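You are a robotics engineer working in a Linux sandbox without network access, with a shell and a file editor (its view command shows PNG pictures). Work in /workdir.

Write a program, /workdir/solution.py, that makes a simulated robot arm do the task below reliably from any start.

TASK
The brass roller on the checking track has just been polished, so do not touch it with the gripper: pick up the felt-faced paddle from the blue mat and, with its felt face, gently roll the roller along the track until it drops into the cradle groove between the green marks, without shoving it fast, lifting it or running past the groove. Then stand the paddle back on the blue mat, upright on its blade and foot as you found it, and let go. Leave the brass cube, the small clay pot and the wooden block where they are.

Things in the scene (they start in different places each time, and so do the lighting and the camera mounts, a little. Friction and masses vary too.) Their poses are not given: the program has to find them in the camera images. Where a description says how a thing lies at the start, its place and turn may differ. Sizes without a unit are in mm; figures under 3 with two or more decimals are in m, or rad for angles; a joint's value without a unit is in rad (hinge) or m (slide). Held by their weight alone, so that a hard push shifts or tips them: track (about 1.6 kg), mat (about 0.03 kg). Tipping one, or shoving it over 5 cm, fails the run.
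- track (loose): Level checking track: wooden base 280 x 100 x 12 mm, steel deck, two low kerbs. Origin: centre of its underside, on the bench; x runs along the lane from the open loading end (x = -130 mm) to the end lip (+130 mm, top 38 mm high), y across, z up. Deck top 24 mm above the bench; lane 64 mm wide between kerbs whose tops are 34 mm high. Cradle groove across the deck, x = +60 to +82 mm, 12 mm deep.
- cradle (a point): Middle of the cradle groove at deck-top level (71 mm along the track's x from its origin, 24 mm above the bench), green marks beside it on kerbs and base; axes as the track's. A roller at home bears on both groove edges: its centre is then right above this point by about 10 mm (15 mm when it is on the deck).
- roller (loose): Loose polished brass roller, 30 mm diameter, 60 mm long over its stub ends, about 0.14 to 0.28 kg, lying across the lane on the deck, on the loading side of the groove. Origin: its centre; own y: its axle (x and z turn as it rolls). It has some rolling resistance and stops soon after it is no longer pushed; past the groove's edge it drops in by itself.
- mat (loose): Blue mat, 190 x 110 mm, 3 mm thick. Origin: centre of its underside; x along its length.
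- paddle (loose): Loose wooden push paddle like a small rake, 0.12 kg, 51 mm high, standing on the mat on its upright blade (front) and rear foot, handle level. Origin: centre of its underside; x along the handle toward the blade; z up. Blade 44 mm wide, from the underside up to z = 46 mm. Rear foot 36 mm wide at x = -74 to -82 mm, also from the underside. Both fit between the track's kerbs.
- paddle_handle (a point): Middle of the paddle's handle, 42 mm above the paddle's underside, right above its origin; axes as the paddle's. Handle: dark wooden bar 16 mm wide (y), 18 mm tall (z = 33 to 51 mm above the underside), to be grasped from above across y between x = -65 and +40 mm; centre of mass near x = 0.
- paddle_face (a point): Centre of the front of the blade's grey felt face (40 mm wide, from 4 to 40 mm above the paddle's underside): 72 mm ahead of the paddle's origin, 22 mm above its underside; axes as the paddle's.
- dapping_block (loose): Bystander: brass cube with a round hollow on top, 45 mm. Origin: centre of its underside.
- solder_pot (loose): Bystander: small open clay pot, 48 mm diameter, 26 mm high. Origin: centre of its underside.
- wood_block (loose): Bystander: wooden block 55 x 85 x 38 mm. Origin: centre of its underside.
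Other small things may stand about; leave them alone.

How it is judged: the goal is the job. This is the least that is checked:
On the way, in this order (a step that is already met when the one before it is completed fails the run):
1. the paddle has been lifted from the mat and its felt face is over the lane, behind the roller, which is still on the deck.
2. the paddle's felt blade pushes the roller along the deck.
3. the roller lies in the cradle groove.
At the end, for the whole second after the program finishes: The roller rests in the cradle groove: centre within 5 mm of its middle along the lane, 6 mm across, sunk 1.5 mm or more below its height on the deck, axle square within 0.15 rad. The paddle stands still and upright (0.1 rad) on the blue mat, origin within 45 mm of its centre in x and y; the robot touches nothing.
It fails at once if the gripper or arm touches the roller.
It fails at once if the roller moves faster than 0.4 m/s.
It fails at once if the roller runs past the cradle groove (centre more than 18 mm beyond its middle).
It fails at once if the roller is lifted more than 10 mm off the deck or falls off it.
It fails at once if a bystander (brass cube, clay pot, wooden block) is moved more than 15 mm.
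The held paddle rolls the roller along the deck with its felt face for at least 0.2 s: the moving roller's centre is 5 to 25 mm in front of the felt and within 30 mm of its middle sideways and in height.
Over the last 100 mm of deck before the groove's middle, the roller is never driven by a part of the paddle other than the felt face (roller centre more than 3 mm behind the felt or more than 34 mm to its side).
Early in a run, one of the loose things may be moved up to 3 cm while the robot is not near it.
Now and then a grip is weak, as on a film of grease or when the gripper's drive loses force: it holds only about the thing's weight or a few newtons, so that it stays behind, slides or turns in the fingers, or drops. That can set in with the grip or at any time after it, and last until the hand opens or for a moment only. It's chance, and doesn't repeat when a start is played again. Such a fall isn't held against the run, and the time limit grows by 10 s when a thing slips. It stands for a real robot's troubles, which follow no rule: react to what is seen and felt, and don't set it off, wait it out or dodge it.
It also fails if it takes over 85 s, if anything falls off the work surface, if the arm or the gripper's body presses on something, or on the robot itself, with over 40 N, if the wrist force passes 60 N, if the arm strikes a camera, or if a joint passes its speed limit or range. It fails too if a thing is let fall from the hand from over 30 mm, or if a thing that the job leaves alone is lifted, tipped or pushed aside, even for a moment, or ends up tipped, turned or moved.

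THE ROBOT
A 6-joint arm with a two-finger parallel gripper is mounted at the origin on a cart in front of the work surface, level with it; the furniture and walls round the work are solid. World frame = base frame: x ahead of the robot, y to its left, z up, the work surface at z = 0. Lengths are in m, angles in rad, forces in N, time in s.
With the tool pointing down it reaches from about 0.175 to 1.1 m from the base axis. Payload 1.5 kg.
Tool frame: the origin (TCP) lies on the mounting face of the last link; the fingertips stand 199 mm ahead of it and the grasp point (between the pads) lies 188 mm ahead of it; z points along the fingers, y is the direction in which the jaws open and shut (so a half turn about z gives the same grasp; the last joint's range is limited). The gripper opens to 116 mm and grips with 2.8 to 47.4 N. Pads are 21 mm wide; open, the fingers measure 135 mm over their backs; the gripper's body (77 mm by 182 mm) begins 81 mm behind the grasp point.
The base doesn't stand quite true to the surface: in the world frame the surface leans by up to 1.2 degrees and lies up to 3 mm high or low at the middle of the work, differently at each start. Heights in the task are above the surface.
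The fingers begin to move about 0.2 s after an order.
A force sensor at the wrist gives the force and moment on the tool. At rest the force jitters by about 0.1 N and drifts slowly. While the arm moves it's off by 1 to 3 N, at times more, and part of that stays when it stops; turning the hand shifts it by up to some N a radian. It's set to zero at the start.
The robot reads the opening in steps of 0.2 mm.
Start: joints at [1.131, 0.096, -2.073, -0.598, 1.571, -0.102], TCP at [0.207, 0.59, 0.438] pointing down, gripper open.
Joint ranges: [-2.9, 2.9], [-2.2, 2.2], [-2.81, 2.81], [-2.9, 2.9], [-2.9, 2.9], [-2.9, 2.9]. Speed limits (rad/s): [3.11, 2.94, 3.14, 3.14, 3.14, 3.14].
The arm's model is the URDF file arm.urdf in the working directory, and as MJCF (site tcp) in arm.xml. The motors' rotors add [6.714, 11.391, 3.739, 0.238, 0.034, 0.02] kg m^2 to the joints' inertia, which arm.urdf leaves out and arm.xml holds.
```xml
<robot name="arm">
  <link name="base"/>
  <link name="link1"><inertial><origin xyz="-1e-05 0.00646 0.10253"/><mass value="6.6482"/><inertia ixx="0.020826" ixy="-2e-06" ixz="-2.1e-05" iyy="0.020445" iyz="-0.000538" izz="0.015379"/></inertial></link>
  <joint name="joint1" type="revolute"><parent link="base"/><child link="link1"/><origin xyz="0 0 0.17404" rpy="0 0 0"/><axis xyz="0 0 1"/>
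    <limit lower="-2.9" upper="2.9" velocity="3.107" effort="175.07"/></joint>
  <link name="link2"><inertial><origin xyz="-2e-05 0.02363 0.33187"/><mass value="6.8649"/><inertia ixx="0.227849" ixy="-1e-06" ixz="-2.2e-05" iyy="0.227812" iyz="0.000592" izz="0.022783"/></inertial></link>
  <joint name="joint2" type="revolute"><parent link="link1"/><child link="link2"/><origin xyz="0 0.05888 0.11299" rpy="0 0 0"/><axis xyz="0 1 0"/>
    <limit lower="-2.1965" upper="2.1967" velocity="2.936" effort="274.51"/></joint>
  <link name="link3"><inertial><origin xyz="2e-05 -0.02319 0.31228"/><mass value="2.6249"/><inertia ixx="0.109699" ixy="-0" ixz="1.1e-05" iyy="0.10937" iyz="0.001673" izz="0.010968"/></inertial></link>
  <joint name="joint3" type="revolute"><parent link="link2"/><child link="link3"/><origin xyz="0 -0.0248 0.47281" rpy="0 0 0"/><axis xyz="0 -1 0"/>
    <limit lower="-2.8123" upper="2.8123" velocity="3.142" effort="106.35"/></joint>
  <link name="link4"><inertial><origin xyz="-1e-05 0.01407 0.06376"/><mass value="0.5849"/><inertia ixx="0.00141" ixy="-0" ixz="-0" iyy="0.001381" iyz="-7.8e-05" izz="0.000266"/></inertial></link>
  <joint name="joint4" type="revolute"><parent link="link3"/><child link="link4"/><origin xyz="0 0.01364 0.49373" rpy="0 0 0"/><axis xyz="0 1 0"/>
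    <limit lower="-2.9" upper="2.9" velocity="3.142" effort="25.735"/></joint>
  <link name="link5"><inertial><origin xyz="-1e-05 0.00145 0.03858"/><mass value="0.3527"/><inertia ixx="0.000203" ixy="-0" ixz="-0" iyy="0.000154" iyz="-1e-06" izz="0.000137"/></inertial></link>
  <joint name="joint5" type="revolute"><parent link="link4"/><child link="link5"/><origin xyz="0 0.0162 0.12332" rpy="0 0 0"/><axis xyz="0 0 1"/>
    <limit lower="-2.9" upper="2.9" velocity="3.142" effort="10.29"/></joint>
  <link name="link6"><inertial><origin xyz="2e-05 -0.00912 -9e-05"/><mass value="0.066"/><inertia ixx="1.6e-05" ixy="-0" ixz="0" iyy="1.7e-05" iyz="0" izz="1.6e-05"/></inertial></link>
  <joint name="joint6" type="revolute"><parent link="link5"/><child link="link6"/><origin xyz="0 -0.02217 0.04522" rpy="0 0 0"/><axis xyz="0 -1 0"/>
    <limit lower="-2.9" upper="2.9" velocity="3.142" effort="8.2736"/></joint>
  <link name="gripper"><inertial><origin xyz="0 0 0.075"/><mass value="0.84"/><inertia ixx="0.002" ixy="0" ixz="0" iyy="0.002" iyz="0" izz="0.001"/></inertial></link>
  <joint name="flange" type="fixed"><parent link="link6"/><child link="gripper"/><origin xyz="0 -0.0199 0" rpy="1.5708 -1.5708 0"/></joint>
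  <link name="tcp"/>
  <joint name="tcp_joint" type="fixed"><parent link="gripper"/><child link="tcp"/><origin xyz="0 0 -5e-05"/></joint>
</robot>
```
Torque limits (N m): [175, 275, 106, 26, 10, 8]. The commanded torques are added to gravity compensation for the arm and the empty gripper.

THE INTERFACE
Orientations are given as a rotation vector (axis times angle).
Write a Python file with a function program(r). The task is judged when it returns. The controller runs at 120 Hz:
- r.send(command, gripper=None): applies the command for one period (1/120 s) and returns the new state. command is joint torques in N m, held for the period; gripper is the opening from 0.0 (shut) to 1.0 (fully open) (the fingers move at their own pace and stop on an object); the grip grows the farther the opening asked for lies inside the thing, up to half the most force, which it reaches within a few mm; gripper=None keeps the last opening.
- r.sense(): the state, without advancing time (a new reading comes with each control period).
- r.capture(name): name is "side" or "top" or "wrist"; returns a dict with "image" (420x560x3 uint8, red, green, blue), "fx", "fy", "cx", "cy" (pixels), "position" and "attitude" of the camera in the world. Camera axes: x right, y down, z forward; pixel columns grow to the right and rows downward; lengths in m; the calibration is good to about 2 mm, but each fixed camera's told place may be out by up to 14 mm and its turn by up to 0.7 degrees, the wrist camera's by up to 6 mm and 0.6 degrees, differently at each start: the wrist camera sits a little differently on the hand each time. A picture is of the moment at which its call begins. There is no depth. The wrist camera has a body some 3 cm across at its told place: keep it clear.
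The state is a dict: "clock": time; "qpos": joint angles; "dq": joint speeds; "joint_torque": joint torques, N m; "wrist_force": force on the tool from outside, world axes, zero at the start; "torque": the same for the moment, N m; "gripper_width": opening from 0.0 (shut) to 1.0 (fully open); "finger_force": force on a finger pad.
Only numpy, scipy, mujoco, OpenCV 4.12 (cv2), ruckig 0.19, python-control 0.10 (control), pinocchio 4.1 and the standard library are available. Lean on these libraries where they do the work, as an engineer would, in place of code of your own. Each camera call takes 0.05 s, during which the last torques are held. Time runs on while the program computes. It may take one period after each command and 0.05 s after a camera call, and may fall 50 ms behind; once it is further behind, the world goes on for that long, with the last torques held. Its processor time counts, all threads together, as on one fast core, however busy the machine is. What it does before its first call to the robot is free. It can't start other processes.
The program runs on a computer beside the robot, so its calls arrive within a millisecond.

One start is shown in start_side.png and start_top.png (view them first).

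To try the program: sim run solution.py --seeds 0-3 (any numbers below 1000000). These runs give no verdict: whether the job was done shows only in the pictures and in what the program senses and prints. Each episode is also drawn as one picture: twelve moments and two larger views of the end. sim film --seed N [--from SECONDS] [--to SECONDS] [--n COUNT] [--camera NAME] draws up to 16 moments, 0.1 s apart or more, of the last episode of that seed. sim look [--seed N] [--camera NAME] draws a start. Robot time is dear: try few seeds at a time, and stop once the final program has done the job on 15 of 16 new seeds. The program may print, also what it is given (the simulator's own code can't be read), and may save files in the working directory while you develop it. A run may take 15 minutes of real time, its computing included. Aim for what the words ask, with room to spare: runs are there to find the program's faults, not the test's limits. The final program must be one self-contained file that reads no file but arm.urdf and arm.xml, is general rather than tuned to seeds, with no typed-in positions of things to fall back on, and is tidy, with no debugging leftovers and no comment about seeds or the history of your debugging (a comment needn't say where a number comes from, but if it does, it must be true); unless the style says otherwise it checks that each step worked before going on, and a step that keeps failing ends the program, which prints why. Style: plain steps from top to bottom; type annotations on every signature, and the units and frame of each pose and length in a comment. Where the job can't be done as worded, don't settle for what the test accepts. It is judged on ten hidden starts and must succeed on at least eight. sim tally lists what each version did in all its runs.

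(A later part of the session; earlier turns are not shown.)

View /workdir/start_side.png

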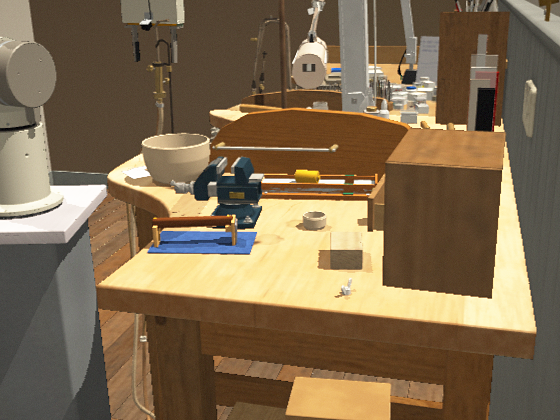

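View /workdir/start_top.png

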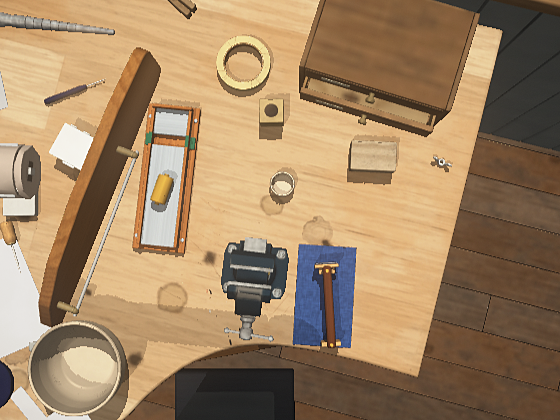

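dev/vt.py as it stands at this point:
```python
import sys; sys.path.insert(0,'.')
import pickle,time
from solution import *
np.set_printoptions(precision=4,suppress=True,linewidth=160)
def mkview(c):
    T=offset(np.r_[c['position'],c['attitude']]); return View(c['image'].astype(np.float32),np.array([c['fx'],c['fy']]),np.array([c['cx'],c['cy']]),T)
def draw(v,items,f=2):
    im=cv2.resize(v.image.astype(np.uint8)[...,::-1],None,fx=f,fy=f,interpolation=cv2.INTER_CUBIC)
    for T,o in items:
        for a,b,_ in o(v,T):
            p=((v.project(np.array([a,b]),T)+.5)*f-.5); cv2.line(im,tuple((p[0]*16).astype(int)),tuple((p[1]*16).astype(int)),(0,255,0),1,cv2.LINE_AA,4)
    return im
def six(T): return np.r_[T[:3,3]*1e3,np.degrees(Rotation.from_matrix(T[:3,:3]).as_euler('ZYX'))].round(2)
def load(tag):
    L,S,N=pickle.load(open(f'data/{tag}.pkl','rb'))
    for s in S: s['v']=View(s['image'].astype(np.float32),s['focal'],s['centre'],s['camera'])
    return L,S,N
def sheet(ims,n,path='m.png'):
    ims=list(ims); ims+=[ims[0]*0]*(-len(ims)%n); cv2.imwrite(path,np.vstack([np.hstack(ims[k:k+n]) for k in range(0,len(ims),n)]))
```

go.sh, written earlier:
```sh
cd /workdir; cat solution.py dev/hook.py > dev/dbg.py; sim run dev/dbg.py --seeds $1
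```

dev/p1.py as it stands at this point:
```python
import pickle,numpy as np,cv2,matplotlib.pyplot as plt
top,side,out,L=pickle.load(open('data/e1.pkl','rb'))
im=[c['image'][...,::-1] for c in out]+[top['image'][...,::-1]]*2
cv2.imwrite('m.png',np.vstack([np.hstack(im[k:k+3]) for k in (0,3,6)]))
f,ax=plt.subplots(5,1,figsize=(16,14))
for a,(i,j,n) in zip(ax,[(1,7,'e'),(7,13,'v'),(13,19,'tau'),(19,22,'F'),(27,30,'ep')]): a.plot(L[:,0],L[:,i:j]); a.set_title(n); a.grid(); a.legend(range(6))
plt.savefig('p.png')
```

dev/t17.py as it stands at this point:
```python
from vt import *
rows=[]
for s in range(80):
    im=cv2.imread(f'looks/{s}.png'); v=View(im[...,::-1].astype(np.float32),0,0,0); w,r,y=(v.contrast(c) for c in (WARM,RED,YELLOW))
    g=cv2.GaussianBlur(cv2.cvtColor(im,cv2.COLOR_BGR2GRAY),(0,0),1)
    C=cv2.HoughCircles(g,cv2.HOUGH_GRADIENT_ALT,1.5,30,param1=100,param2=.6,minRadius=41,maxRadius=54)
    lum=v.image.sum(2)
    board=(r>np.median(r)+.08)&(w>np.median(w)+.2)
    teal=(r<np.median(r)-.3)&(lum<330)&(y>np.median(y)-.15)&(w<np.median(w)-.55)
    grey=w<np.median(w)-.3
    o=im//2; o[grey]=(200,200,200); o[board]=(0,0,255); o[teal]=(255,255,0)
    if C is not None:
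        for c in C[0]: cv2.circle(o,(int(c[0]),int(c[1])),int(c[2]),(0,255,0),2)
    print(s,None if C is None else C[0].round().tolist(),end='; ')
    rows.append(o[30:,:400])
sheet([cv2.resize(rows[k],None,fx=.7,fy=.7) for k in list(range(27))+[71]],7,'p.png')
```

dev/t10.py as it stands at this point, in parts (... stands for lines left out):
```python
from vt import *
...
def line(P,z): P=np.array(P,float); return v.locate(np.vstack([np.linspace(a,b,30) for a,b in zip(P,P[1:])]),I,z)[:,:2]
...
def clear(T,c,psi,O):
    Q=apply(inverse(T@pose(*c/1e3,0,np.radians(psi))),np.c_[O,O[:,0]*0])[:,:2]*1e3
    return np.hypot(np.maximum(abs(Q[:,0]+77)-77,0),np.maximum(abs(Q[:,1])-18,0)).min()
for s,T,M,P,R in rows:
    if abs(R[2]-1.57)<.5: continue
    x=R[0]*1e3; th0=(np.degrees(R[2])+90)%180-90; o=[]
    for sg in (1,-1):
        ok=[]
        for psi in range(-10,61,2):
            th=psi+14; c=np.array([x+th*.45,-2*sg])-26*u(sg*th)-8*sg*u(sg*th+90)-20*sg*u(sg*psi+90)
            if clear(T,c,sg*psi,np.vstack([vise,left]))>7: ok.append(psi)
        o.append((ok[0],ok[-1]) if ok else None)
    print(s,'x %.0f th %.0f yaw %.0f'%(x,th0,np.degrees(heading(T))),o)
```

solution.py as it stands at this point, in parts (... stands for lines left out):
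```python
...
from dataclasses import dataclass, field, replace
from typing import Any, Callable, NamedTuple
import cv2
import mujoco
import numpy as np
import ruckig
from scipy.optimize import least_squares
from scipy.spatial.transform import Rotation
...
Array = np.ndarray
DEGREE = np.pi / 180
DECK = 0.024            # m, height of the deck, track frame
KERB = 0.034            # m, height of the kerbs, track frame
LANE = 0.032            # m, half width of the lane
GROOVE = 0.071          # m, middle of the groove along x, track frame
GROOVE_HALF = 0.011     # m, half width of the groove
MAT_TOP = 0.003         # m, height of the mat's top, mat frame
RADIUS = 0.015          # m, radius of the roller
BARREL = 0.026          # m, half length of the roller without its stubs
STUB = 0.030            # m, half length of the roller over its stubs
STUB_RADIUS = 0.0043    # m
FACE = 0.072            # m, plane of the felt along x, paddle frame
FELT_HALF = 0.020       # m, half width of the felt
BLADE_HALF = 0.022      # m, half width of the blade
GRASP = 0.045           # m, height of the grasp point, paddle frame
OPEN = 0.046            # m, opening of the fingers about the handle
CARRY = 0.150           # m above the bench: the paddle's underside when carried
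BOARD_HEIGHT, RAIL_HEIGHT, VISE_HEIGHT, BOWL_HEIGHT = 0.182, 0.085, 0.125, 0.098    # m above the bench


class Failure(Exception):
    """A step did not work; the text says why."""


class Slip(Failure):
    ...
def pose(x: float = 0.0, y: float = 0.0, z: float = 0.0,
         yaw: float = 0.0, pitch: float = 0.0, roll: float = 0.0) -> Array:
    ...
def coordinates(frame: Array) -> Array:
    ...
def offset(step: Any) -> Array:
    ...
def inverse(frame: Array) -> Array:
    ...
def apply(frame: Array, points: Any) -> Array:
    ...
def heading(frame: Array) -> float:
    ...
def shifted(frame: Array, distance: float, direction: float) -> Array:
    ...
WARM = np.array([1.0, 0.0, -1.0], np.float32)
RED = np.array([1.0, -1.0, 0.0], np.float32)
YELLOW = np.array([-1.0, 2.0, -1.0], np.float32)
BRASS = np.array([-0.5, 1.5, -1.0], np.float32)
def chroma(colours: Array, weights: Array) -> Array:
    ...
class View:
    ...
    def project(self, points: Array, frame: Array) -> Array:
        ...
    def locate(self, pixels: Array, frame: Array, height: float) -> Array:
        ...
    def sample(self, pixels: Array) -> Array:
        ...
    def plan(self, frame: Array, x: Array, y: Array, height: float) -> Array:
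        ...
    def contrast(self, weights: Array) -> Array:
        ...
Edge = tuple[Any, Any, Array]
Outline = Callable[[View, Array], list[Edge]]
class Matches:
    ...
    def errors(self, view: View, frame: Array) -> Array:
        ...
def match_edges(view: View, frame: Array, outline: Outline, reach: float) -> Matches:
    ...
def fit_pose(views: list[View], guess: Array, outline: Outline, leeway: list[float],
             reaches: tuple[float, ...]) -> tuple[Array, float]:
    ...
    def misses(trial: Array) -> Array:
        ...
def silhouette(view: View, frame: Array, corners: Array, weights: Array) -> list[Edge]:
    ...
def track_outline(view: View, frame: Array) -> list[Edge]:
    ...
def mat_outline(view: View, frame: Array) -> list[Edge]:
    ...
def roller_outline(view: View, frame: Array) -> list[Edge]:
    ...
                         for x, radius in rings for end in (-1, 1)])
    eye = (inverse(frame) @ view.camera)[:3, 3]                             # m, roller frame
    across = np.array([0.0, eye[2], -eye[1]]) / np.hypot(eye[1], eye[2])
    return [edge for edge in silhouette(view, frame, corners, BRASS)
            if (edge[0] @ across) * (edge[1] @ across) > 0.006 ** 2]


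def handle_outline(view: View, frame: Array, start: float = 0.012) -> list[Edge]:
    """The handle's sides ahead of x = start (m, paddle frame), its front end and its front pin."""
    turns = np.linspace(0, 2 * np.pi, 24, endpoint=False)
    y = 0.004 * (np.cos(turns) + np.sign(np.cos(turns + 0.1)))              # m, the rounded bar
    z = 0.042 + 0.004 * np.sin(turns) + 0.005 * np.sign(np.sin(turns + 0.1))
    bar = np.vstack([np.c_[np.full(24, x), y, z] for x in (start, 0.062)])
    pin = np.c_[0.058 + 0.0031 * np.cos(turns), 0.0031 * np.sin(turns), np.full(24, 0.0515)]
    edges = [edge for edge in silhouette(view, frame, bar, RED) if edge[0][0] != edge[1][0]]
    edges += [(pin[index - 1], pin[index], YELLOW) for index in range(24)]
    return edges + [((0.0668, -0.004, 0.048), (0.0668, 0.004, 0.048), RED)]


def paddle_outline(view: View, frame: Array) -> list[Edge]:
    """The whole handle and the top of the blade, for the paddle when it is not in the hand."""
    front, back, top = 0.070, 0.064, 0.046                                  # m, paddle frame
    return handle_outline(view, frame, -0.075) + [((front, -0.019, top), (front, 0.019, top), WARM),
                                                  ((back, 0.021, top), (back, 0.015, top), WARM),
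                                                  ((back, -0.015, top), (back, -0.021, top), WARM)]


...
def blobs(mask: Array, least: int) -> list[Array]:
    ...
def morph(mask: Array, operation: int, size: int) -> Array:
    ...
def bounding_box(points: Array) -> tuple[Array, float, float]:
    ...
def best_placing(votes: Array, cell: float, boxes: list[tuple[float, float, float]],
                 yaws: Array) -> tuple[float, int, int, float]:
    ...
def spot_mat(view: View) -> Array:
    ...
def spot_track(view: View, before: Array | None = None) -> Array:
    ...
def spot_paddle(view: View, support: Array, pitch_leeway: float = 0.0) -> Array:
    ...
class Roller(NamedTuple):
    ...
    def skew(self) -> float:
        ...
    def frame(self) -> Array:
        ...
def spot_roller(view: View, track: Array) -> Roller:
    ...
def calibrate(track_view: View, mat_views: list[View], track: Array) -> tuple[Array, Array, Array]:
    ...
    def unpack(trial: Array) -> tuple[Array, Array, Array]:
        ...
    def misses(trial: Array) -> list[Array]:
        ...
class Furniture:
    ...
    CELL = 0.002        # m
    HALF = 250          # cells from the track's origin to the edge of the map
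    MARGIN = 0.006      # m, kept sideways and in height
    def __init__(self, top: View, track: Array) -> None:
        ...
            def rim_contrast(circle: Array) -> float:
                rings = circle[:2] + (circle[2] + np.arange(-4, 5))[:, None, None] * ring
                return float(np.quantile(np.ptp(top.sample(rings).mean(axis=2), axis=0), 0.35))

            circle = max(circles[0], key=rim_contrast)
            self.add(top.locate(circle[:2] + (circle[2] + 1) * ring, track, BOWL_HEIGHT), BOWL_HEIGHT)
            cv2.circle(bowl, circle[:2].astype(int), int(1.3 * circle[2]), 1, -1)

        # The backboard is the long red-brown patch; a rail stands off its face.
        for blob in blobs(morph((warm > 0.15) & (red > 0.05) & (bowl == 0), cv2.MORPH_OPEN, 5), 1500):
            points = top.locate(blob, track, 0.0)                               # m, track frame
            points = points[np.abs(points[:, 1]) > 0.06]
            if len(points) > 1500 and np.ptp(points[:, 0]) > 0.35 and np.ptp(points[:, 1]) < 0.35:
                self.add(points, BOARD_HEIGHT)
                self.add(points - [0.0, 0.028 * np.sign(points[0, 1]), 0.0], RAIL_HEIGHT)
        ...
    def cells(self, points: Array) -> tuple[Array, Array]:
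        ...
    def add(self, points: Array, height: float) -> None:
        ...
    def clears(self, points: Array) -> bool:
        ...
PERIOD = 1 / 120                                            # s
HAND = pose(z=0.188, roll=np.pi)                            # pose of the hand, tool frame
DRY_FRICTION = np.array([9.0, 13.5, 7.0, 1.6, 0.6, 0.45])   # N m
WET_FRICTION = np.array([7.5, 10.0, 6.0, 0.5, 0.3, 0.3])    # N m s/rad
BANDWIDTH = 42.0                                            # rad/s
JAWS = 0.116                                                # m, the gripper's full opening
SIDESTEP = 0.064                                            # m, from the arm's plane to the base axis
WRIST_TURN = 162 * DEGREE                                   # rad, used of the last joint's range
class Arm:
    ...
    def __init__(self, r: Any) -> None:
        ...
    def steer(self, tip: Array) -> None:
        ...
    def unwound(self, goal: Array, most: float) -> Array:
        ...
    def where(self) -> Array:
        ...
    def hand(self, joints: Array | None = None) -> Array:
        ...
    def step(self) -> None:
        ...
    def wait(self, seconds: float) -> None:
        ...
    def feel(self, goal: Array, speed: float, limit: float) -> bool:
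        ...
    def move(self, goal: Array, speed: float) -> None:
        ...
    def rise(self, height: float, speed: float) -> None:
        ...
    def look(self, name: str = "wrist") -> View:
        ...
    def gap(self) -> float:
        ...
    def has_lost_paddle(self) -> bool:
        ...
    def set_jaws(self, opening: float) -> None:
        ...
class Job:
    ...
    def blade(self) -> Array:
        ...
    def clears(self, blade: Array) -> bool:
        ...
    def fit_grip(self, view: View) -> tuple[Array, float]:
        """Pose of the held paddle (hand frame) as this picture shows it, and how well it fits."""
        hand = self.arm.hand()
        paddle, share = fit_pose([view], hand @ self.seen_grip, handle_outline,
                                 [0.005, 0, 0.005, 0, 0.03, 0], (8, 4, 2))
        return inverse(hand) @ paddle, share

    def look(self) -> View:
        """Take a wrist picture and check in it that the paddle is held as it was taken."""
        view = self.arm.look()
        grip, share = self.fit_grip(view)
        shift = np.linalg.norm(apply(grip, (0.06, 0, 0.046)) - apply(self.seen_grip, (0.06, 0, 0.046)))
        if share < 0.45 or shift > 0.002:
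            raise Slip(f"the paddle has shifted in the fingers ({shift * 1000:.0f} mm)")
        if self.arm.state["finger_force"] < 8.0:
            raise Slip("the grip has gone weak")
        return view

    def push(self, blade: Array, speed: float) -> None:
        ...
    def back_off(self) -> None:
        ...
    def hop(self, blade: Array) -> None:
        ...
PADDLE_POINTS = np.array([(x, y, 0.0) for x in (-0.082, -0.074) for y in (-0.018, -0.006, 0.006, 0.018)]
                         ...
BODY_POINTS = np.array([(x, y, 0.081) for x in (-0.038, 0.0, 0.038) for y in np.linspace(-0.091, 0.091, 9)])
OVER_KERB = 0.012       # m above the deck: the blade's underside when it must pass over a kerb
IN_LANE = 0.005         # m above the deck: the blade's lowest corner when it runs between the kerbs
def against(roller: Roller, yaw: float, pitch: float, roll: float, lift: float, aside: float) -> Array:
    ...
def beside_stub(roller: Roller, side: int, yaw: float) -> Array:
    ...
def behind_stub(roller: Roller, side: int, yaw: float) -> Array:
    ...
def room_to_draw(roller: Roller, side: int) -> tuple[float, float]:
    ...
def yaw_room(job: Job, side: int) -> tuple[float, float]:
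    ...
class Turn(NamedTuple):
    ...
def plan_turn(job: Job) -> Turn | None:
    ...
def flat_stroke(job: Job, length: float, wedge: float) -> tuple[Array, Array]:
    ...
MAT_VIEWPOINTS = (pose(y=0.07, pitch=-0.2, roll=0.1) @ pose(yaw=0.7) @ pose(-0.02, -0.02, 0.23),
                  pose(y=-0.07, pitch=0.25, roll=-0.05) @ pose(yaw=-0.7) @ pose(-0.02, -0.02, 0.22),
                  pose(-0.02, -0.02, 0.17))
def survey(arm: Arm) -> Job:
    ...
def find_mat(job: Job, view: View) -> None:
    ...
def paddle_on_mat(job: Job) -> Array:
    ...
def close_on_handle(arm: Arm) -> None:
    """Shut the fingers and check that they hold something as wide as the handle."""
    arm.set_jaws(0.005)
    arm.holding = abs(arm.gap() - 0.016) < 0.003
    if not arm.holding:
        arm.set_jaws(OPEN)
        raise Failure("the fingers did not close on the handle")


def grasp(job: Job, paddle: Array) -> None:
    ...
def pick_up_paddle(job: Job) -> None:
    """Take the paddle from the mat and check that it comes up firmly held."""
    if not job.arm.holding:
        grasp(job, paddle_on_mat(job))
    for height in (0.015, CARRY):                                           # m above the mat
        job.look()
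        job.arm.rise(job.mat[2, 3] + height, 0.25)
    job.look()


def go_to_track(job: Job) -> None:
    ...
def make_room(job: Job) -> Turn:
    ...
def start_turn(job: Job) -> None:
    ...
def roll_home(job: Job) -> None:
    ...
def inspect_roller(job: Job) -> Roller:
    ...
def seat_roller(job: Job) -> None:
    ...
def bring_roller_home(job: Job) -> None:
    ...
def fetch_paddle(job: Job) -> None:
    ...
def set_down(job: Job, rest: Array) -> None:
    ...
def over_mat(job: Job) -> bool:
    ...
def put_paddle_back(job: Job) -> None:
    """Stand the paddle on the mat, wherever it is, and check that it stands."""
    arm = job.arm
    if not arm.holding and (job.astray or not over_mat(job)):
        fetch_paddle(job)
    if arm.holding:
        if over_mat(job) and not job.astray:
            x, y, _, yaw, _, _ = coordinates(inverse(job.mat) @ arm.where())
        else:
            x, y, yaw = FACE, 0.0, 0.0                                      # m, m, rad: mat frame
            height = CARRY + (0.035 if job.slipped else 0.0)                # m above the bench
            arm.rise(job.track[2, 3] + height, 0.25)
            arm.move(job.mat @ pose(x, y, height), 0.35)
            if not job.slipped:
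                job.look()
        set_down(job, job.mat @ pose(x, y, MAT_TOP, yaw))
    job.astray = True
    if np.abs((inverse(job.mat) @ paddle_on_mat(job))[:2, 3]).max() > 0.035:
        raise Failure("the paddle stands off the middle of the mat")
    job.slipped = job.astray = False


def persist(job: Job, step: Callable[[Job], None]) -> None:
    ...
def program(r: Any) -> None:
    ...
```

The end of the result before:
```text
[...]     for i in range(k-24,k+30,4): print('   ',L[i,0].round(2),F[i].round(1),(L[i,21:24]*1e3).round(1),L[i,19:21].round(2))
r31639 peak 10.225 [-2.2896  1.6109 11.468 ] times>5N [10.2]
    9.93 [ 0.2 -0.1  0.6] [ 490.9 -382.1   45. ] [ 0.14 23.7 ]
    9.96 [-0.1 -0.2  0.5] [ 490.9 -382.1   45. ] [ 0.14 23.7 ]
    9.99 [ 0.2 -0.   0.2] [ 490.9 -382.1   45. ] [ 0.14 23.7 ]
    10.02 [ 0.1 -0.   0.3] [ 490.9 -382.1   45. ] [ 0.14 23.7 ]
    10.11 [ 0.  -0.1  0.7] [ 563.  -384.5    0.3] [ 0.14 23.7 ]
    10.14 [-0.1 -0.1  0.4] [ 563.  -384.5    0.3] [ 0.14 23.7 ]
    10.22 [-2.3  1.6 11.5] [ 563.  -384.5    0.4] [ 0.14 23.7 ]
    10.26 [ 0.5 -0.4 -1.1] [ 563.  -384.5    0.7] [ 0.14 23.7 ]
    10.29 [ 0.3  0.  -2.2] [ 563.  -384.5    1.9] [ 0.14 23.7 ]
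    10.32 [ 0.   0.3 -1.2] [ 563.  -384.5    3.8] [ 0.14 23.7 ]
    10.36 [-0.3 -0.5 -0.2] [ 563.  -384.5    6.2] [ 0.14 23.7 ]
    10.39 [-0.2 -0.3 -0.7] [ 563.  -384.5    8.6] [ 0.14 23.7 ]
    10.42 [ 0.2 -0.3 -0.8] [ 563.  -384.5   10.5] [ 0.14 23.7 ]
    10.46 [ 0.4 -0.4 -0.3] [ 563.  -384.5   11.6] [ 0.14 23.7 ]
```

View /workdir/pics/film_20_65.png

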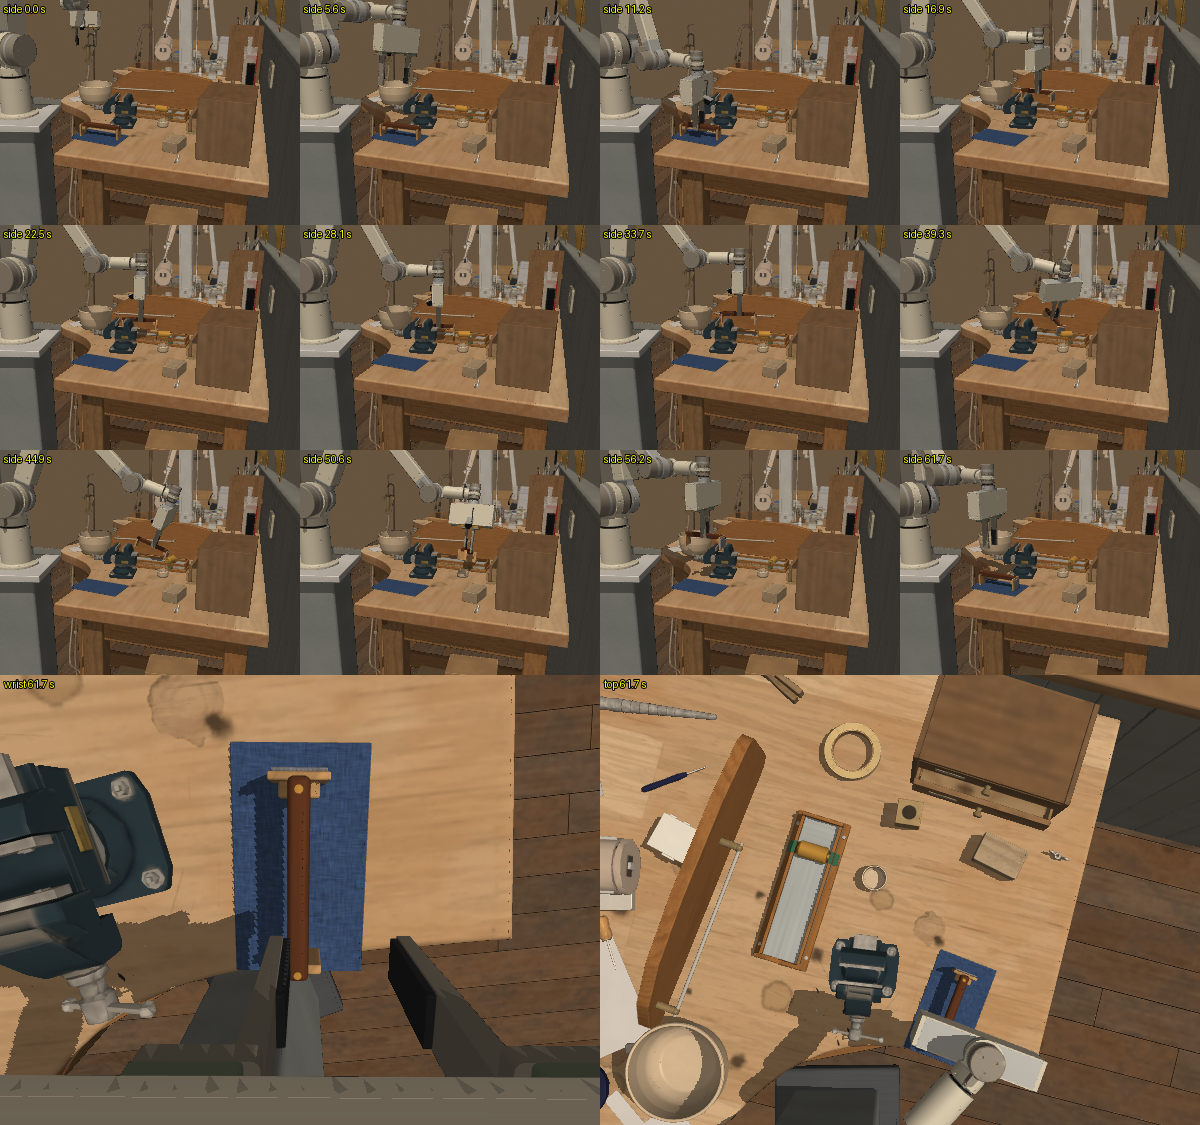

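```bash
cd /workdir && cat > dev/t23.py <<'E'
from vt import *
L,S,N=load('r98534'); T=N['track']
for t0 in (24.3,31.3,36.9+.7):
    k=np.searchsorted(L[:,0],t0)
    for i in range(k-30,k+3,4): print(L[i,0].round(2),(L[i,13:16]@T[:3,:3]).round(1),(L[i,16:19]@T[:3,:3]).round(2),six(inverse(T)@pose(*L[i,21:27])))
    print()
ims=[draw(s['v'],[],1) for s in S if 23<s['t']<24.4 or 36<s['t']<38.6]
L,S,N=load('r40226'); G=np.array(N['g']); H=[s for s in S if 'seen' in s]
print(G[G[:,4]<.8])
for k in np.argsort(G[:,4])[:3]: s=H[k]; ims.append(draw(s['v'],[(s['hand']@s['seen'],handle_outline)],1))
sheet(ims,3)
E
python dev/t23.py
```

View /workdir/m.png

```text
24.05 [-0.2 -0.2 -1.1] [-0.28 -0.23 -0.  ] [ -3.08   4.47  41.95 -46.36  20.    -0.  ]
24.08 [-0.1 -0.  -1.1] [-0.27 -0.23  0.  ] [ -3.08   4.47  39.29 -46.36  20.    -0.  ]
24.12 [ 0.5 -0.5 -0.6] [-0.28 -0.23  0.  ] [ -3.08   4.47  36.63 -46.36  20.    -0.  ]
24.15 [ 0.3  0.8 -1.2] [-0.28 -0.25 -0.  ] [ -3.08   4.47  34.07 -46.36  20.    -0.  ]
24.18 [-0.2 -1.9  1.9] [-0.35  0.21  0.31] [ -3.08   4.47  31.95 -46.36  20.    -0.  ]
24.22 [ 0.5 -1.6 -1.9] [-0.52 -0.27  0.08] [ -3.08   4.47  30.41 -46.36  20.    -0.  ]
24.25 [-1.1 -1.6 -3.5] [-0.64 -0.1   0.2 ] [ -3.08   4.47  29.86 -46.36  20.    -0.  ]
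24.28 [ 1.7 -3.1 -0.9] [-1.   -0.43  0.24] [ -3.08   4.47  29.89 -46.36  20.    -0.  ]
24.32 [ 0.1 -1.4 -3.4] [-0.89 -0.28  0.27] [ -3.08   4.47  30.25 -46.36  20.    -0.  ]

31.05 [ 0.5  0.5 -1.3] [-0.27 -0.23  0.  ] [ -0.9    1.63  29.   -46.51  20.     0.  ]
31.08 [ 0.1  0.3 -1.5] [-0.27 -0.22 -0.01] [ -0.26   1.11  29.   -46.52  20.     0.  ]
31.12 [ 0.4 -0.1 -1. ] [-0.27 -0.22 -0.  ] [  0.38   0.58  29.   -46.54  20.     0.  ]
31.15 [ 0.3  0.2 -1.1] [-0.28 -0.23  0.  ] [  1.01   0.05  29.   -46.55  20.     0.  ]
31.18 [ 0.3  0.6 -1. ] [-0.23 -0.16  0.01] [  1.65  -0.48  29.   -46.56  20.     0.  ]
31.22 [-0.3  1.  -0.9] [-0.16 -0.1   0.  ] [  2.28  -1.01  29.   -46.58  20.     0.  ]
31.25 [ 0.3  1.3 -0.7] [-0.01 -0.08 -0.01] [  2.89  -1.51  29.   -46.59  20.     0.  ]
31.28 [-0.1  0.6 -1. ] [-0.18 -0.13  0.01] [  3.03  -1.63  29.   -46.59  20.     0.  ]
31.32 [ 0.1  0.5 -1.4] [-0.18 -0.17  0.  ] [  3.03  -1.63  29.07 -46.59  20.     0.  ]

37.35 [ 0.5  0.7 -0.9] [-0.26 -0.23 -0.  ] [ -4.54   4.31  54.58 -45.87  20.     0.  ]
37.38 [ 0.2  1.1 -0.1] [-0.26 -0.23  0.01] [ -4.54   4.31  51.93 -45.87  20.     0.  ]
37.42 [ 0.6  0.8 -0.5] [-0.26 -0.22  0.  ] [ -4.54   4.31  49.27 -45.87  20.     0.  ]
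37.45 [ 0.3  1.4 -0.6] [-0.27 -0.23 -0.  ] [ -4.54   4.31  46.61 -45.87  20.     0.  ]
37.48 [0.4 0.7 0. ] [-0.27 -0.23  0.01] [ -4.54   4.31  43.95 -45.87  20.     0.  ]
37.52 [ 1.1  0.1 -0.4] [-0.27 -0.23 -0.  ] [ -4.54   4.31  41.29 -45.87  20.     0.  ]
37.55 [ 0.2 -0.4 -0.3] [-0.27 -0.23  0.  ] [ -4.54   4.31  38.63 -45.87  20.     0.  ]
37.58 [ 0.5  0.1 -0.9] [-0.26 -0.23  0.  ] [ -4.54   4.31  35.97 -45.87  20.     0.  ]
37.62 [ 0.3  0.3 -1.7] [-0.28 -0.24  0.01] [ -4.54   4.31  33.49 -45.87  20.     0.  ]

[[13.825   0.0269  0.2499  0.3     0.7222]
 [14.5     0.4182  0.2039 -4.4     0.6111]
 [16.9583  0.0121  0.1624  0.4     0.7667]
 [17.9583  0.0038  0.0515  0.4     0.7667]
 [18.3333  0.0236  0.127   0.      0.7778]
 [21.     -0.0265  0.1017  0.2     0.4778]
 [22.7667 -0.0615  0.0758  0.5     0.5556]
 [23.4583 -0.0746 -0.0365  0.7     0.5889]
 [24.425  -0.0573  0.0493  0.5     0.7333]
 [25.4083 -0.0368  0.0805  0.4     0.7889]
 [35.2083 -0.0505 -0.2167  0.5     0.5   ]]
```

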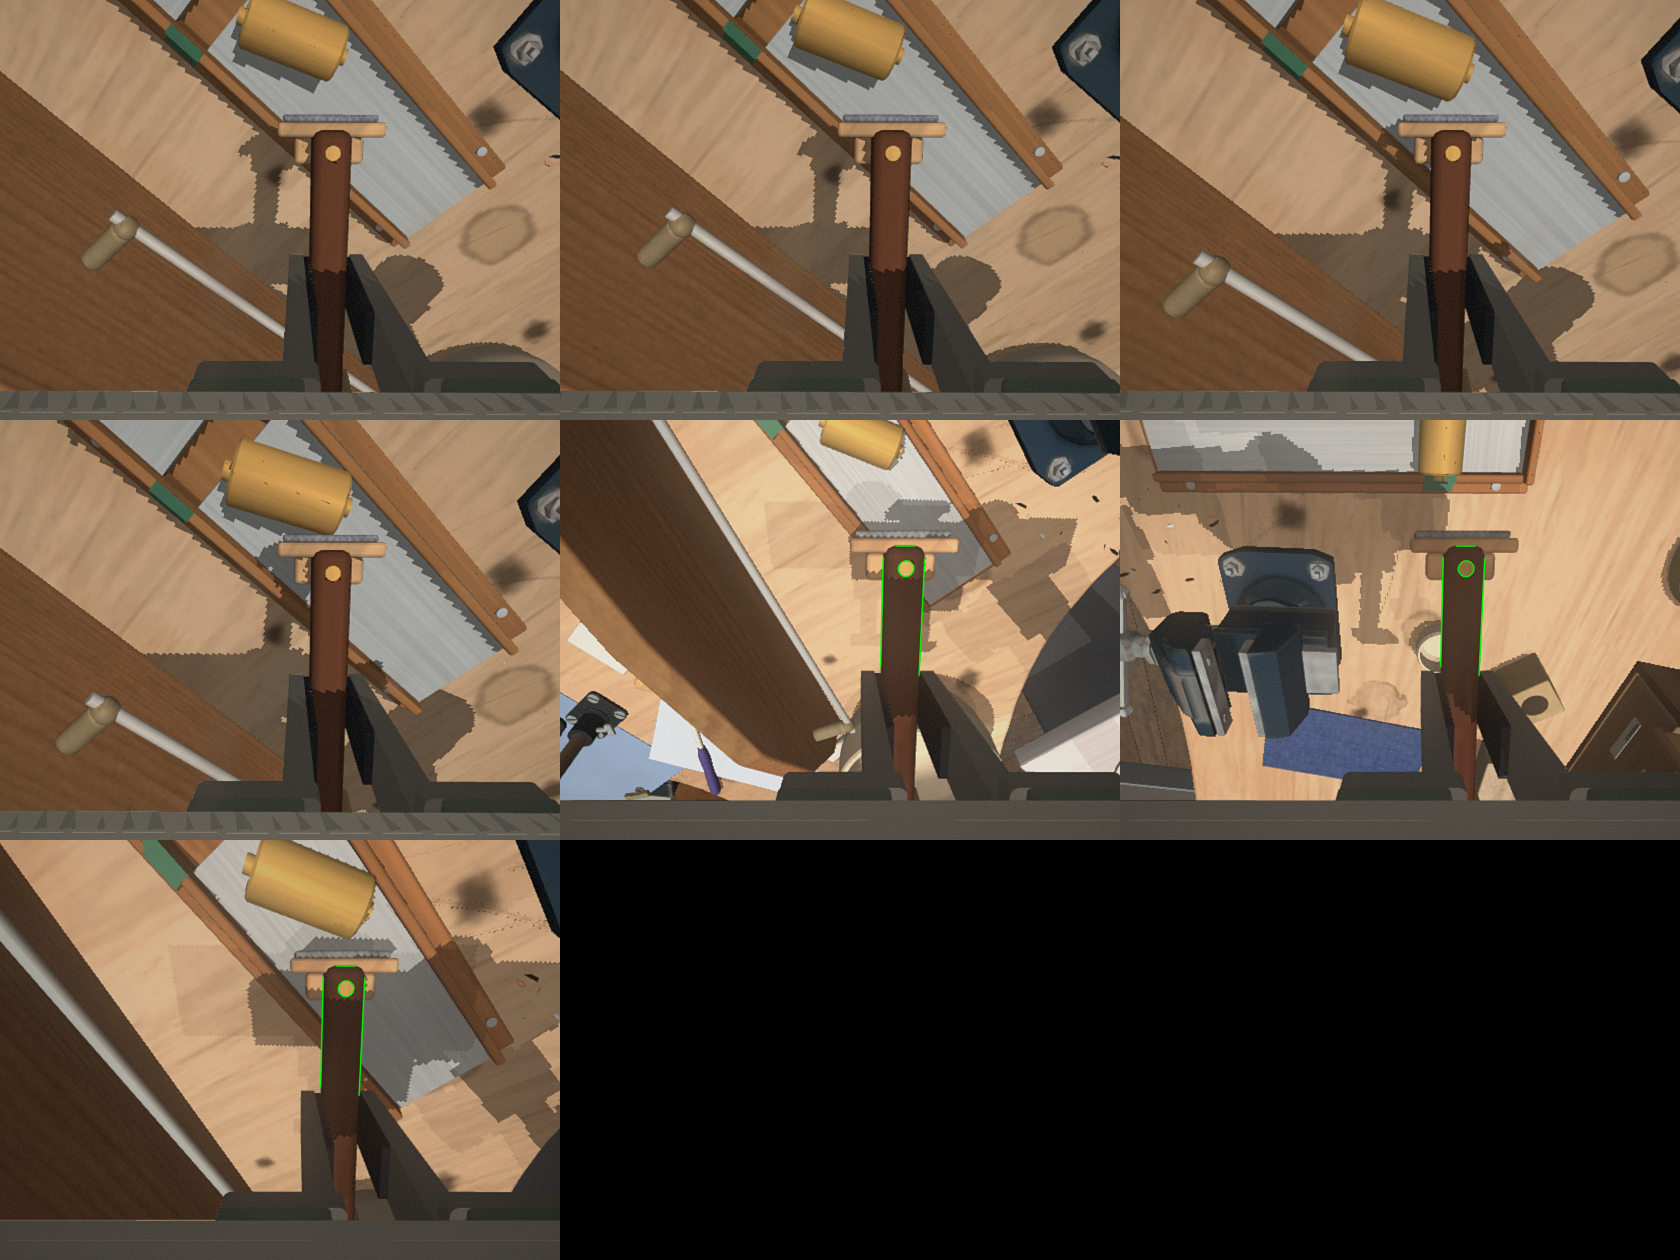

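```bash
cd /workdir && cat > dev/t24.py <<'E'
from vt import *
ims=[]
for tag in ('r98534','r40226','r84455','r31639','r54879','r37699'):
    L,S,N=load(tag); T=N['track']; tops=[s['v'] for s in S if s['name']=='top']
    top=replace(tops[0],camera=T@inverse(spot_track(tops[1],T))@tops[0].camera); F=Furniture(top,T)
    for v in (S[1]['v'],[s['v'] for s in S if 'seen' in s][4]):
        if v is S[1]['v']: v=replace(v,camera=v.camera)
        g=np.arange(-250,250)*.002; X,Y=np.meshgrid(np.arange(-300,150)*.001,np.arange(-40,220)*.001)
        im=v.plan(T,X,Y,.075).clip(0,255).astype(np.uint8); H=F.heights[F.cells(np.dstack([X,Y]))]
        im[cv2.Canny((H*1400).astype(np.uint8),10,20)>0]=(0,255,0); ims.append(im[::-1,:,::-1])
sheet(ims,4)
E
python dev/t24.py
```

View /workdir/m.png

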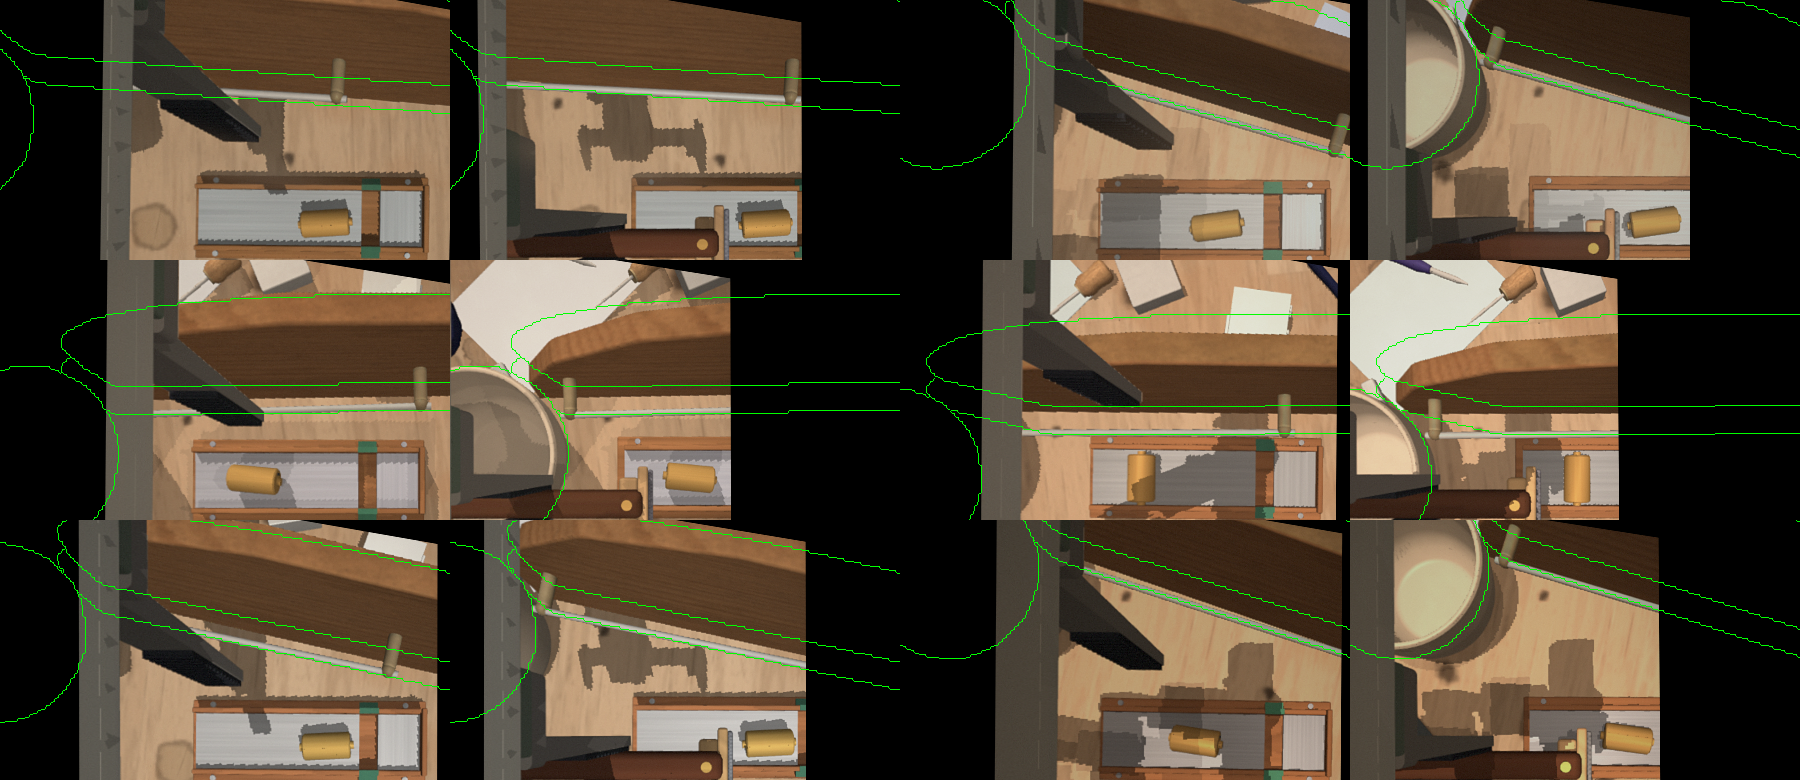

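```bash
cd /workdir && cat > dev/t25.py <<'E'
from vt import *
for tag in ('r98534','r40226','r84455','r31639','r54879'):
    L,S,N=load(tag); T=N['track']; tops=[s['v'] for s in S if s['name']=='top']
    top=replace(tops[0],camera=T@inverse(spot_track(tops[1],T))@tops[0].camera); F=Furniture(top,T)
    y=np.arange(30,220)*.001
    for x in (-.06,0.0):
        H=F.heights[F.cells(np.c_[y*0+x,y])]; yr=y[np.argmax(H>.05)]; yb=y[np.argmax(H>.15)]; A=[];B=[];W=[]
        for v in [s['v'] for s in S if 'seen' in s]:
            Y=yr+np.arange(-30,31)*.0005; X,Y2=np.meshgrid(x+np.arange(-3,4)*.001,Y); c=v.plan(T,X,Y2,.08)
            if c.sum(2).min()<20: continue
            c=c.mean(1); w=chroma(c,WARM); m=(w<.2)&(c.mean(1)>70)
            if 6<m.sum()<22 and np.ptp(np.flatnonzero(m))==m.sum()-1:
                e=(inverse(T)@v.camera)[:3,3]; p=np.array([Y[m].mean(),.08]); d=p-e[1:]; n=np.array([d[1],-d[0]])/np.linalg.norm(d); A.append(n);B.append(n@p);W.append(m.sum()*.5*abs(n[0]))
        if len(A)>3: A=np.array(A); r=least_squares(lambda p:A@p-B,[yr,.08],loss='cauchy',f_scale=.001); print(tag,x,'rail y,z',r.x*1e3,'map rail edge',yr,'board edge',yb,len(A),np.ptp(A[:,1]).round(2),'dia',np.median(W).round(1))
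E
python dev/t25.py
```

```text
r98534 -0.06 rail y,z [121.4116  83.8263] map rail edge 0.122 board edge 0.15 19 0.35 dia 6.8
r98534 0.0 rail y,z [116.62    87.4667] map rail edge 0.11800000000000001 board edge 0.146 22 0.38 dia 6.8
r40226 -0.06 rail y,z [124.8608  80.0614] map rail edge 0.126 board edge 0.154 18 0.35 dia 5.6
r40226 0.0 rail y,z [106.6774  82.8169] map rail edge 0.107 board edge 0.135 18 0.36 dia 5.9
r84455 -0.06 rail y,z [65.9464 82.9184] map rail edge 0.067 board edge 0.095 31 0.37 dia 6.4
r84455 0.0 rail y,z [66.4138 87.1896] map rail edge 0.067 board edge 0.095 27 0.32 dia 6.6
r31639 -0.06 rail y,z [44.069  83.8689] map rail edge 0.046 board edge 0.074 9 0.37 dia 6.0
r31639 0.0 rail y,z [43.6478 88.0609] map rail edge 0.046 board edge 0.074 6 0.3 dia 6.4
r54879 -0.06 rail y,z [94.3536 84.5612] map rail edge 0.095 board edge 0.123 17 0.48 dia 6.4
r54879 0.0 rail y,z [81.2378 87.6272] map rail edge 0.083 board edge 0.111 17 0.5 dia 6.7
```

```bash
cd /workdir && cat > dev/edlib.py <<'E'
class Ed:
    def __init__(s): s.s=open('/workdir/solution.py').read()
    def rep(s,a,b,n=1):
        assert s.s.count(a)==n,(s.s.count(a),a); s.s=s.s.replace(a,b)
    def between(s,a,b,new):
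        i=s.s.index(a); j=s.s.index(b,i); s.s=s.s[:i]+new+s.s[j:]
    def save(s): open('/workdir/solution.py','w').write(s.s)
E
cat > dev/ed2.py <<'E'
from edlib import Ed
e=Ed()
e.rep('0.182, 0.085, 0.125','0.182, 0.094, 0.125')
e.rep('0.028 * np.sign','0.038 * np.sign')
e.between('def handle_outline','def paddle_outline','''def pin_outline(view: View, frame: Array) -> list[Edge]:
    """Border of the pin in the front of the handle's top."""
    turns = np.linspace(0, 2 * np.pi, 24, endpoint=False)
    pin = np.c_[0.058 + 0.0031 * np.cos(turns), 0.0031 * np.sin(turns), np.full(24, 0.0515)]    # m
    return [(pin[index - 1], pin[index], YELLOW) for index in range(24)]


def handle_outline(view: View, frame: Array, start: float = 0.012) -> list[Edge]:
    """The handle's sides ahead of x = start (m, paddle frame), its front end and the pin there."""
    turns = np.linspace(0, 2 * np.pi, 24, endpoint=False)
    y = 0.004 * (np.cos(turns) + np.sign(np.cos(turns + 0.1)))              # m, the rounded bar
    z = 0.042 + 0.004 * np.sin(turns) + 0.005 * np.sign(np.sin(turns + 0.1))
    bar = np.vstack([np.c_[np.full(24, x), y, z] for x in (start, 0.062)])
    sides = [edge for edge in silhouette(view, frame, bar, RED) if edge[0][0] != edge[1][0]]
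    return sides + pin_outline(view, frame) + [((0.0668, -0.004, 0.048), (0.0668, 0.004, 0.048), RED)]


''')
e.rep('''as this picture shows it, and how well it fits."""
        hand = self.arm.hand()
        paddle, share = fit_pose([view], hand @ self.seen_grip, handle_outline,
                                 [0.005, 0, 0.005, 0, 0.03, 0], (8, 4, 2))
        return inverse(hand) @ paddle, share''','''in this picture, and the share of its pin that fits."""
        hand = self.arm.hand()
        paddle, _ = fit_pose([view], hand @ self.seen_grip, handle_outline,
                             [0.005, 0, 0.005, 0, 0.03, 0], (8, 4, 2))
        return inverse(hand) @ paddle, match_edges(view, paddle, pin_outline, 2).share''')
e.rep('''        if share < 0.45 or shift > 0.002:
            raise Slip(f"the paddle has shifted in the fingers ({shift * 1000:.0f} mm)")
        if self.arm.state["finger_force"] < 8.0:''','''        if share < 0.6 or shift > 0.002:
            raise Slip("the paddle has shifted in the fingers")
        if self.arm.state["finger_force"] < FIRM:''')
e.rep('''CARRY = 0.150 ''','''FIRM = 8.0              # N, least force on a pad in a sound grip
CARRY = 0.150 ''')
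e.rep('''    """Shut the fingers and check that they hold something as wide as the handle."""
    arm.set_jaws(0.005)
    arm.holding = abs(arm.gap() - 0.016) < 0.003
    if not arm.holding:
        arm.set_jaws(OPEN)
        raise Failure("the fingers did not close on the handle")''','''    """Shut the fingers and check that they press firmly on something as wide as the handle."""
    arm.set_jaws(0.005)
    arm.holding = abs(arm.gap() - 0.016) < 0.003 and arm.state["finger_force"] > FIRM
    if not arm.holding:
        arm.set_jaws(OPEN)
        raise Failure("the fingers did not close firmly on the handle")''')
e.rep('''        job.look()
        job.arm.rise(job.mat[2, 3] + height, 0.25)
    job.look()
''','''        job.arm.rise(job.mat[2, 3] + height, 0.25)
        job.look()
''')
e.rep('''            x, y, yaw = FACE, 0.0, 0.0                                      # m, m, rad: mat frame
            height = CARRY + (0.035 if job.slipped else 0.0)                # m above the bench
            arm.rise(job.track[2, 3] + height, 0.25)
            arm.move(job.mat @ pose(x, y, height), 0.35)
''','''            x, y, yaw = FACE + 0.005, 0.0, 0.0                              # m, m, rad: mat frame
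            height, speed = (CARRY + 0.035, 0.2) if job.slipped else (CARRY, 0.35)      # m, m/s
            arm.rise(job.track[2, 3] + height, 0.7 * speed)
            arm.move(job.mat @ pose(x, y, height), speed)
''')
e.save()
E
python dev/ed2.py; cat > dev/t26.py <<'E'
from vt import *
class A: pass
for tag in 'r12883 r7575 r54879 r84455 r39650 r31639 r40226 r98534'.split():
    L,S,N=load(tag); o=[]
    for s in S:
        if 'seen' in s:
            a=A(); a.hand=lambda: s['hand']; j=Job(a,None,None,None,None,seen_grip=s['seen']); sh=j.fit_grip(s['v'])[1]
            j.seen_grip=s['seen']@pose(.005); g,s2=j.fit_grip(s['v']); o.append((sh,s2 if abs(g[0,3]-j.seen_grip[0,3])<.002 else 0))
    o=np.array(o); print(tag,np.sort(o[:,0])[:4],np.sort(o[:,1])[-3:])
top=pickle.load(open('data/e1.pkl','rb'))[0]
for s in range(80):
    c=dict(top); c['image']=cv2.imread(f'looks/{s}.png')[...,::-1]; v=mkview(c); T=spot_track(v); r=spot_roller(v,T)
    job=Job(None,v,T,T,grip=pose(z=-.045),furniture=Furniture(v,T),roller=r); n=0
    try:
      if r.skew>1:
        while (p:=plan_turn(job)) is None and n<8: flat_stroke(job,.012,0); job.roller=job.roller._replace(x=job.roller.x+.012); n+=1
        th=min(p.most+(9 if job.roller.x>-.05 else 25)*DEGREE,51*DEGREE); job.roller=Roller(job.roller.x+.012,p.side*(-.012+.012*th),p.side*th)
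        print(s,'x %.0f th %.0f'%(r.x*1e3,r.yaw/DEGREE),n,p.side,np.degrees(p[1:]).round(),'th',round(th/DEGREE),'wedge wanted',round(70-th/DEGREE),six(flat_stroke(job,.005,70*DEGREE-th)[0])[3:])
      else:
        for x in np.arange(r.x,.06,.01): job.roller=r._replace(x=x); flat_stroke(job,.03,0)
    except Failure as e: print(s,e,job.roller)
E
python dev/t26.py
```

```text
r12883 [1. 1. 1. 1.] [0.375 0.375 0.375]
r7575 [1. 1. 1. 1.] [0.25   0.3333 0.3333]
r54879 [1. 1. 1. 1.] [0.375  0.5    0.5833]
r84455 [1. 1. 1. 1.] [0.125  0.1667 0.1667]
r39650 [1. 1. 1. 1.] [0.2917 0.3333 0.3333]
r31639 [1. 1. 1. 1.] [0.1667 0.25   0.25  ]
r40226 [1. 1. 1. 1.] [0.     0.     0.2917]
r98534 [1. 1. 1. 1.] [0.1667 0.25   0.2917]
3 x -34 th 11 0 1 [  5. -10.  30.] th 39 wedge wanted 31 [-31.  33.   0.]
5 x -41 th 10 0 1 [  4. -10.  32.] th 41 wedge wanted 29 [-29.  20.  -0.]
6 x -11 th 2 0 1 [ -4. -10.  32.] th 41 wedge wanted 29 [-29.  20.  -0.]
9 x 9 th 10 0 1 [  4. -10.  22.] th 31 wedge wanted 39 [-39.  20.   0.]
10 x -71 th 2 0 1 [ -4. -10.  36.] th 51 wedge wanted 19 [-19.  20.   0.]
14 x 7 th 8 0 1 [  2. -10.  22.] th 31 wedge wanted 39 [-39.  20.   0.]
15 x -34 th 13 0 1 [  7. -10.  42.] th 51 wedge wanted 19 [-19.  20.   7.]
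16 x -59 th 9 0 1 [  3. -10.  34.] th 51 wedge wanted 19 [-19.  20.   0.]
30 x 24 th 3 0 1 [ -3. -10.  26.] th 35 wedge wanted 35 [-35.  33.   0.]
31 x 4 th 5 0 1 [ -1. -10.  26.] th 35 wedge wanted 35 [-35.  33.   0.]
35 x -89 th 11 0 1 [  5. -10.  16.] th 41 wedge wanted 29 [-29.  20.  -0.]
43 x -18 th -8 0 -1 [ -2. -10.  30.] th 39 wedge wanted 31 [31. 20. -0.]
45 x -34 th 14 0 1 [  8. -10.  16.] th 25 wedge wanted 45 [-45.  20.  -0.]
46 x -42 th 2 0 1 [ -4. -10.  38.] th 47 wedge wanted 23 [-23.  20.  13.]
47 x -32 th 1 0 1 [ -5. -10.  44.] th 51 wedge wanted 19 [-19.  33.   0.]
48 x -40 th -4 0 1 [-10. -10.  24.] th 33 wedge wanted 37 [-37.  33.   0.]
51 x -1 th 0 0 1 [ 6. -2. 44.] th 51 wedge wanted 19 [-19.  33.   7.]
52 x -56 th -5 5 1 [ -2. -10.  44.] th 51 wedge wanted 19 [-19.  33.   0.]
54 x -47 th 8 0 1 [  2. -10.  26.] th 35 wedge wanted 35 [-35.  33.   0.]
57 x -48 th -4 0 1 [ -4. -10.  44.] th 51 wedge wanted 19 [-19.  20.   7.]
59 x -68 th 14 0 1 [  8. -10.  36.] th 51 wedge wanted 19 [-19.  20.   0.]
60 x -11 th -1 0 -1 [  5. -10.  28.] th 37 wedge wanted 33 [21. 33.  0.]
64 x -43 th -5 0 1 [-11. -10.  38.] th 47 wedge wanted 23 [-23.  20.   0.]
65 x 20 th 5 0 1 [ -1. -10.  16.] th 25 wedge wanted 45 [-45.  33.   0.]
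68 x -8 th -0 0 1 [ -6. -10.  32.] th 41 wedge wanted 29 [-29.  33.  -0.]
73 x -52 th 1 0 1 [ -5. -10.  18.] th 43 wedge wanted 27 [-27.  33.   0.]
77 x -42 th -10 0 1 [-16. -10.  22.] th 31 wedge wanted 39 [-39.  20.   0.]
```

```bash
cd /workdir && sed -i 's/if share < 0.6 or shift > 0.002/if share < 0.75 or shift > 0.002/' solution.py && sh dev/go.sh 60,35,45
```

```text
seed 60: ran (47.81 s, 0.15 s of it while the program computed)
  peaks (forces smoothed over 0.04 s; joint_speed as a share of its limit): {'wrist_N': 3.13, 'joint_speed': 0.56}
  printed:
    There is no room beside the track to centre the roller in the groove.
    Done: the roller is in the cradle and the paddle stands on the mat.
    r36886 survey@0 pick_up_paddle@8 go_to_track@14 start_turn@17 make_room@17 roll_home@25 seat_roller@39 put_paddle_back@40 set_down@43
    mount [-2.8  5.  -0.9  0.1 -0.  -0.2] grip dev [0.096 0.276 0.7  ] share 1.0 lat 30.9
seed 35: ran (74.73 s, 0.2 s of it while the program computed)
  peaks (forces smoothed over 0.04 s; joint_speed as a share of its limit): {'wrist_N': 4.09, 'joint_speed': 0.56}
  printed:
    Trying again at 19 s: the paddle has shifted in the fingers.
    Done: the roller is in the cradle and the paddle stands on the mat.
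    r20009 survey@0 pick_up_paddle@7 go_to_track@11 start_turn@13 make_room@13 put_paddle_back@19 set_down@23 pick_up_paddle@29 go_to_track@33 start_turn@35 make_room@35 roll_home@41 seat_roller@58 put_paddle_back@67 set_down@70
    mount [-1.6 -1.5 -2.3 -0.1  0.1  0.1] grip dev [0.496 3.049 2.6  ] share 1.0 lat 8.5
seed 45: ran (46.61 s, 0.18 s of it while the program computed)
  peaks (forces smoothed over 0.04 s; joint_speed as a share of its limit): {'wrist_N': 4.6, 'joint_speed': 0.76}
  printed:
    Done: the roller is in the cradle and the paddle stands on the mat.
    r1228 survey@0 pick_up_paddle@7 go_to_track@11 start_turn@13 make_room@13 roll_home@18 seat_roller@33 put_paddle_back@40 set_down@41
    mount [ 0.8 -1.3 -1.1 -0.3 -0.3  0.1] grip dev [0.087 0.326 1.   ] share 1.0 lat 31.1
seed 35 drawn, picture: /workdir/pics/film_23_35.png
seed 45 drawn, picture: /workdir/pics/film_23_45.png
seed 60 drawn, picture: /workdir/pics/film_23_60.png
3 run
```

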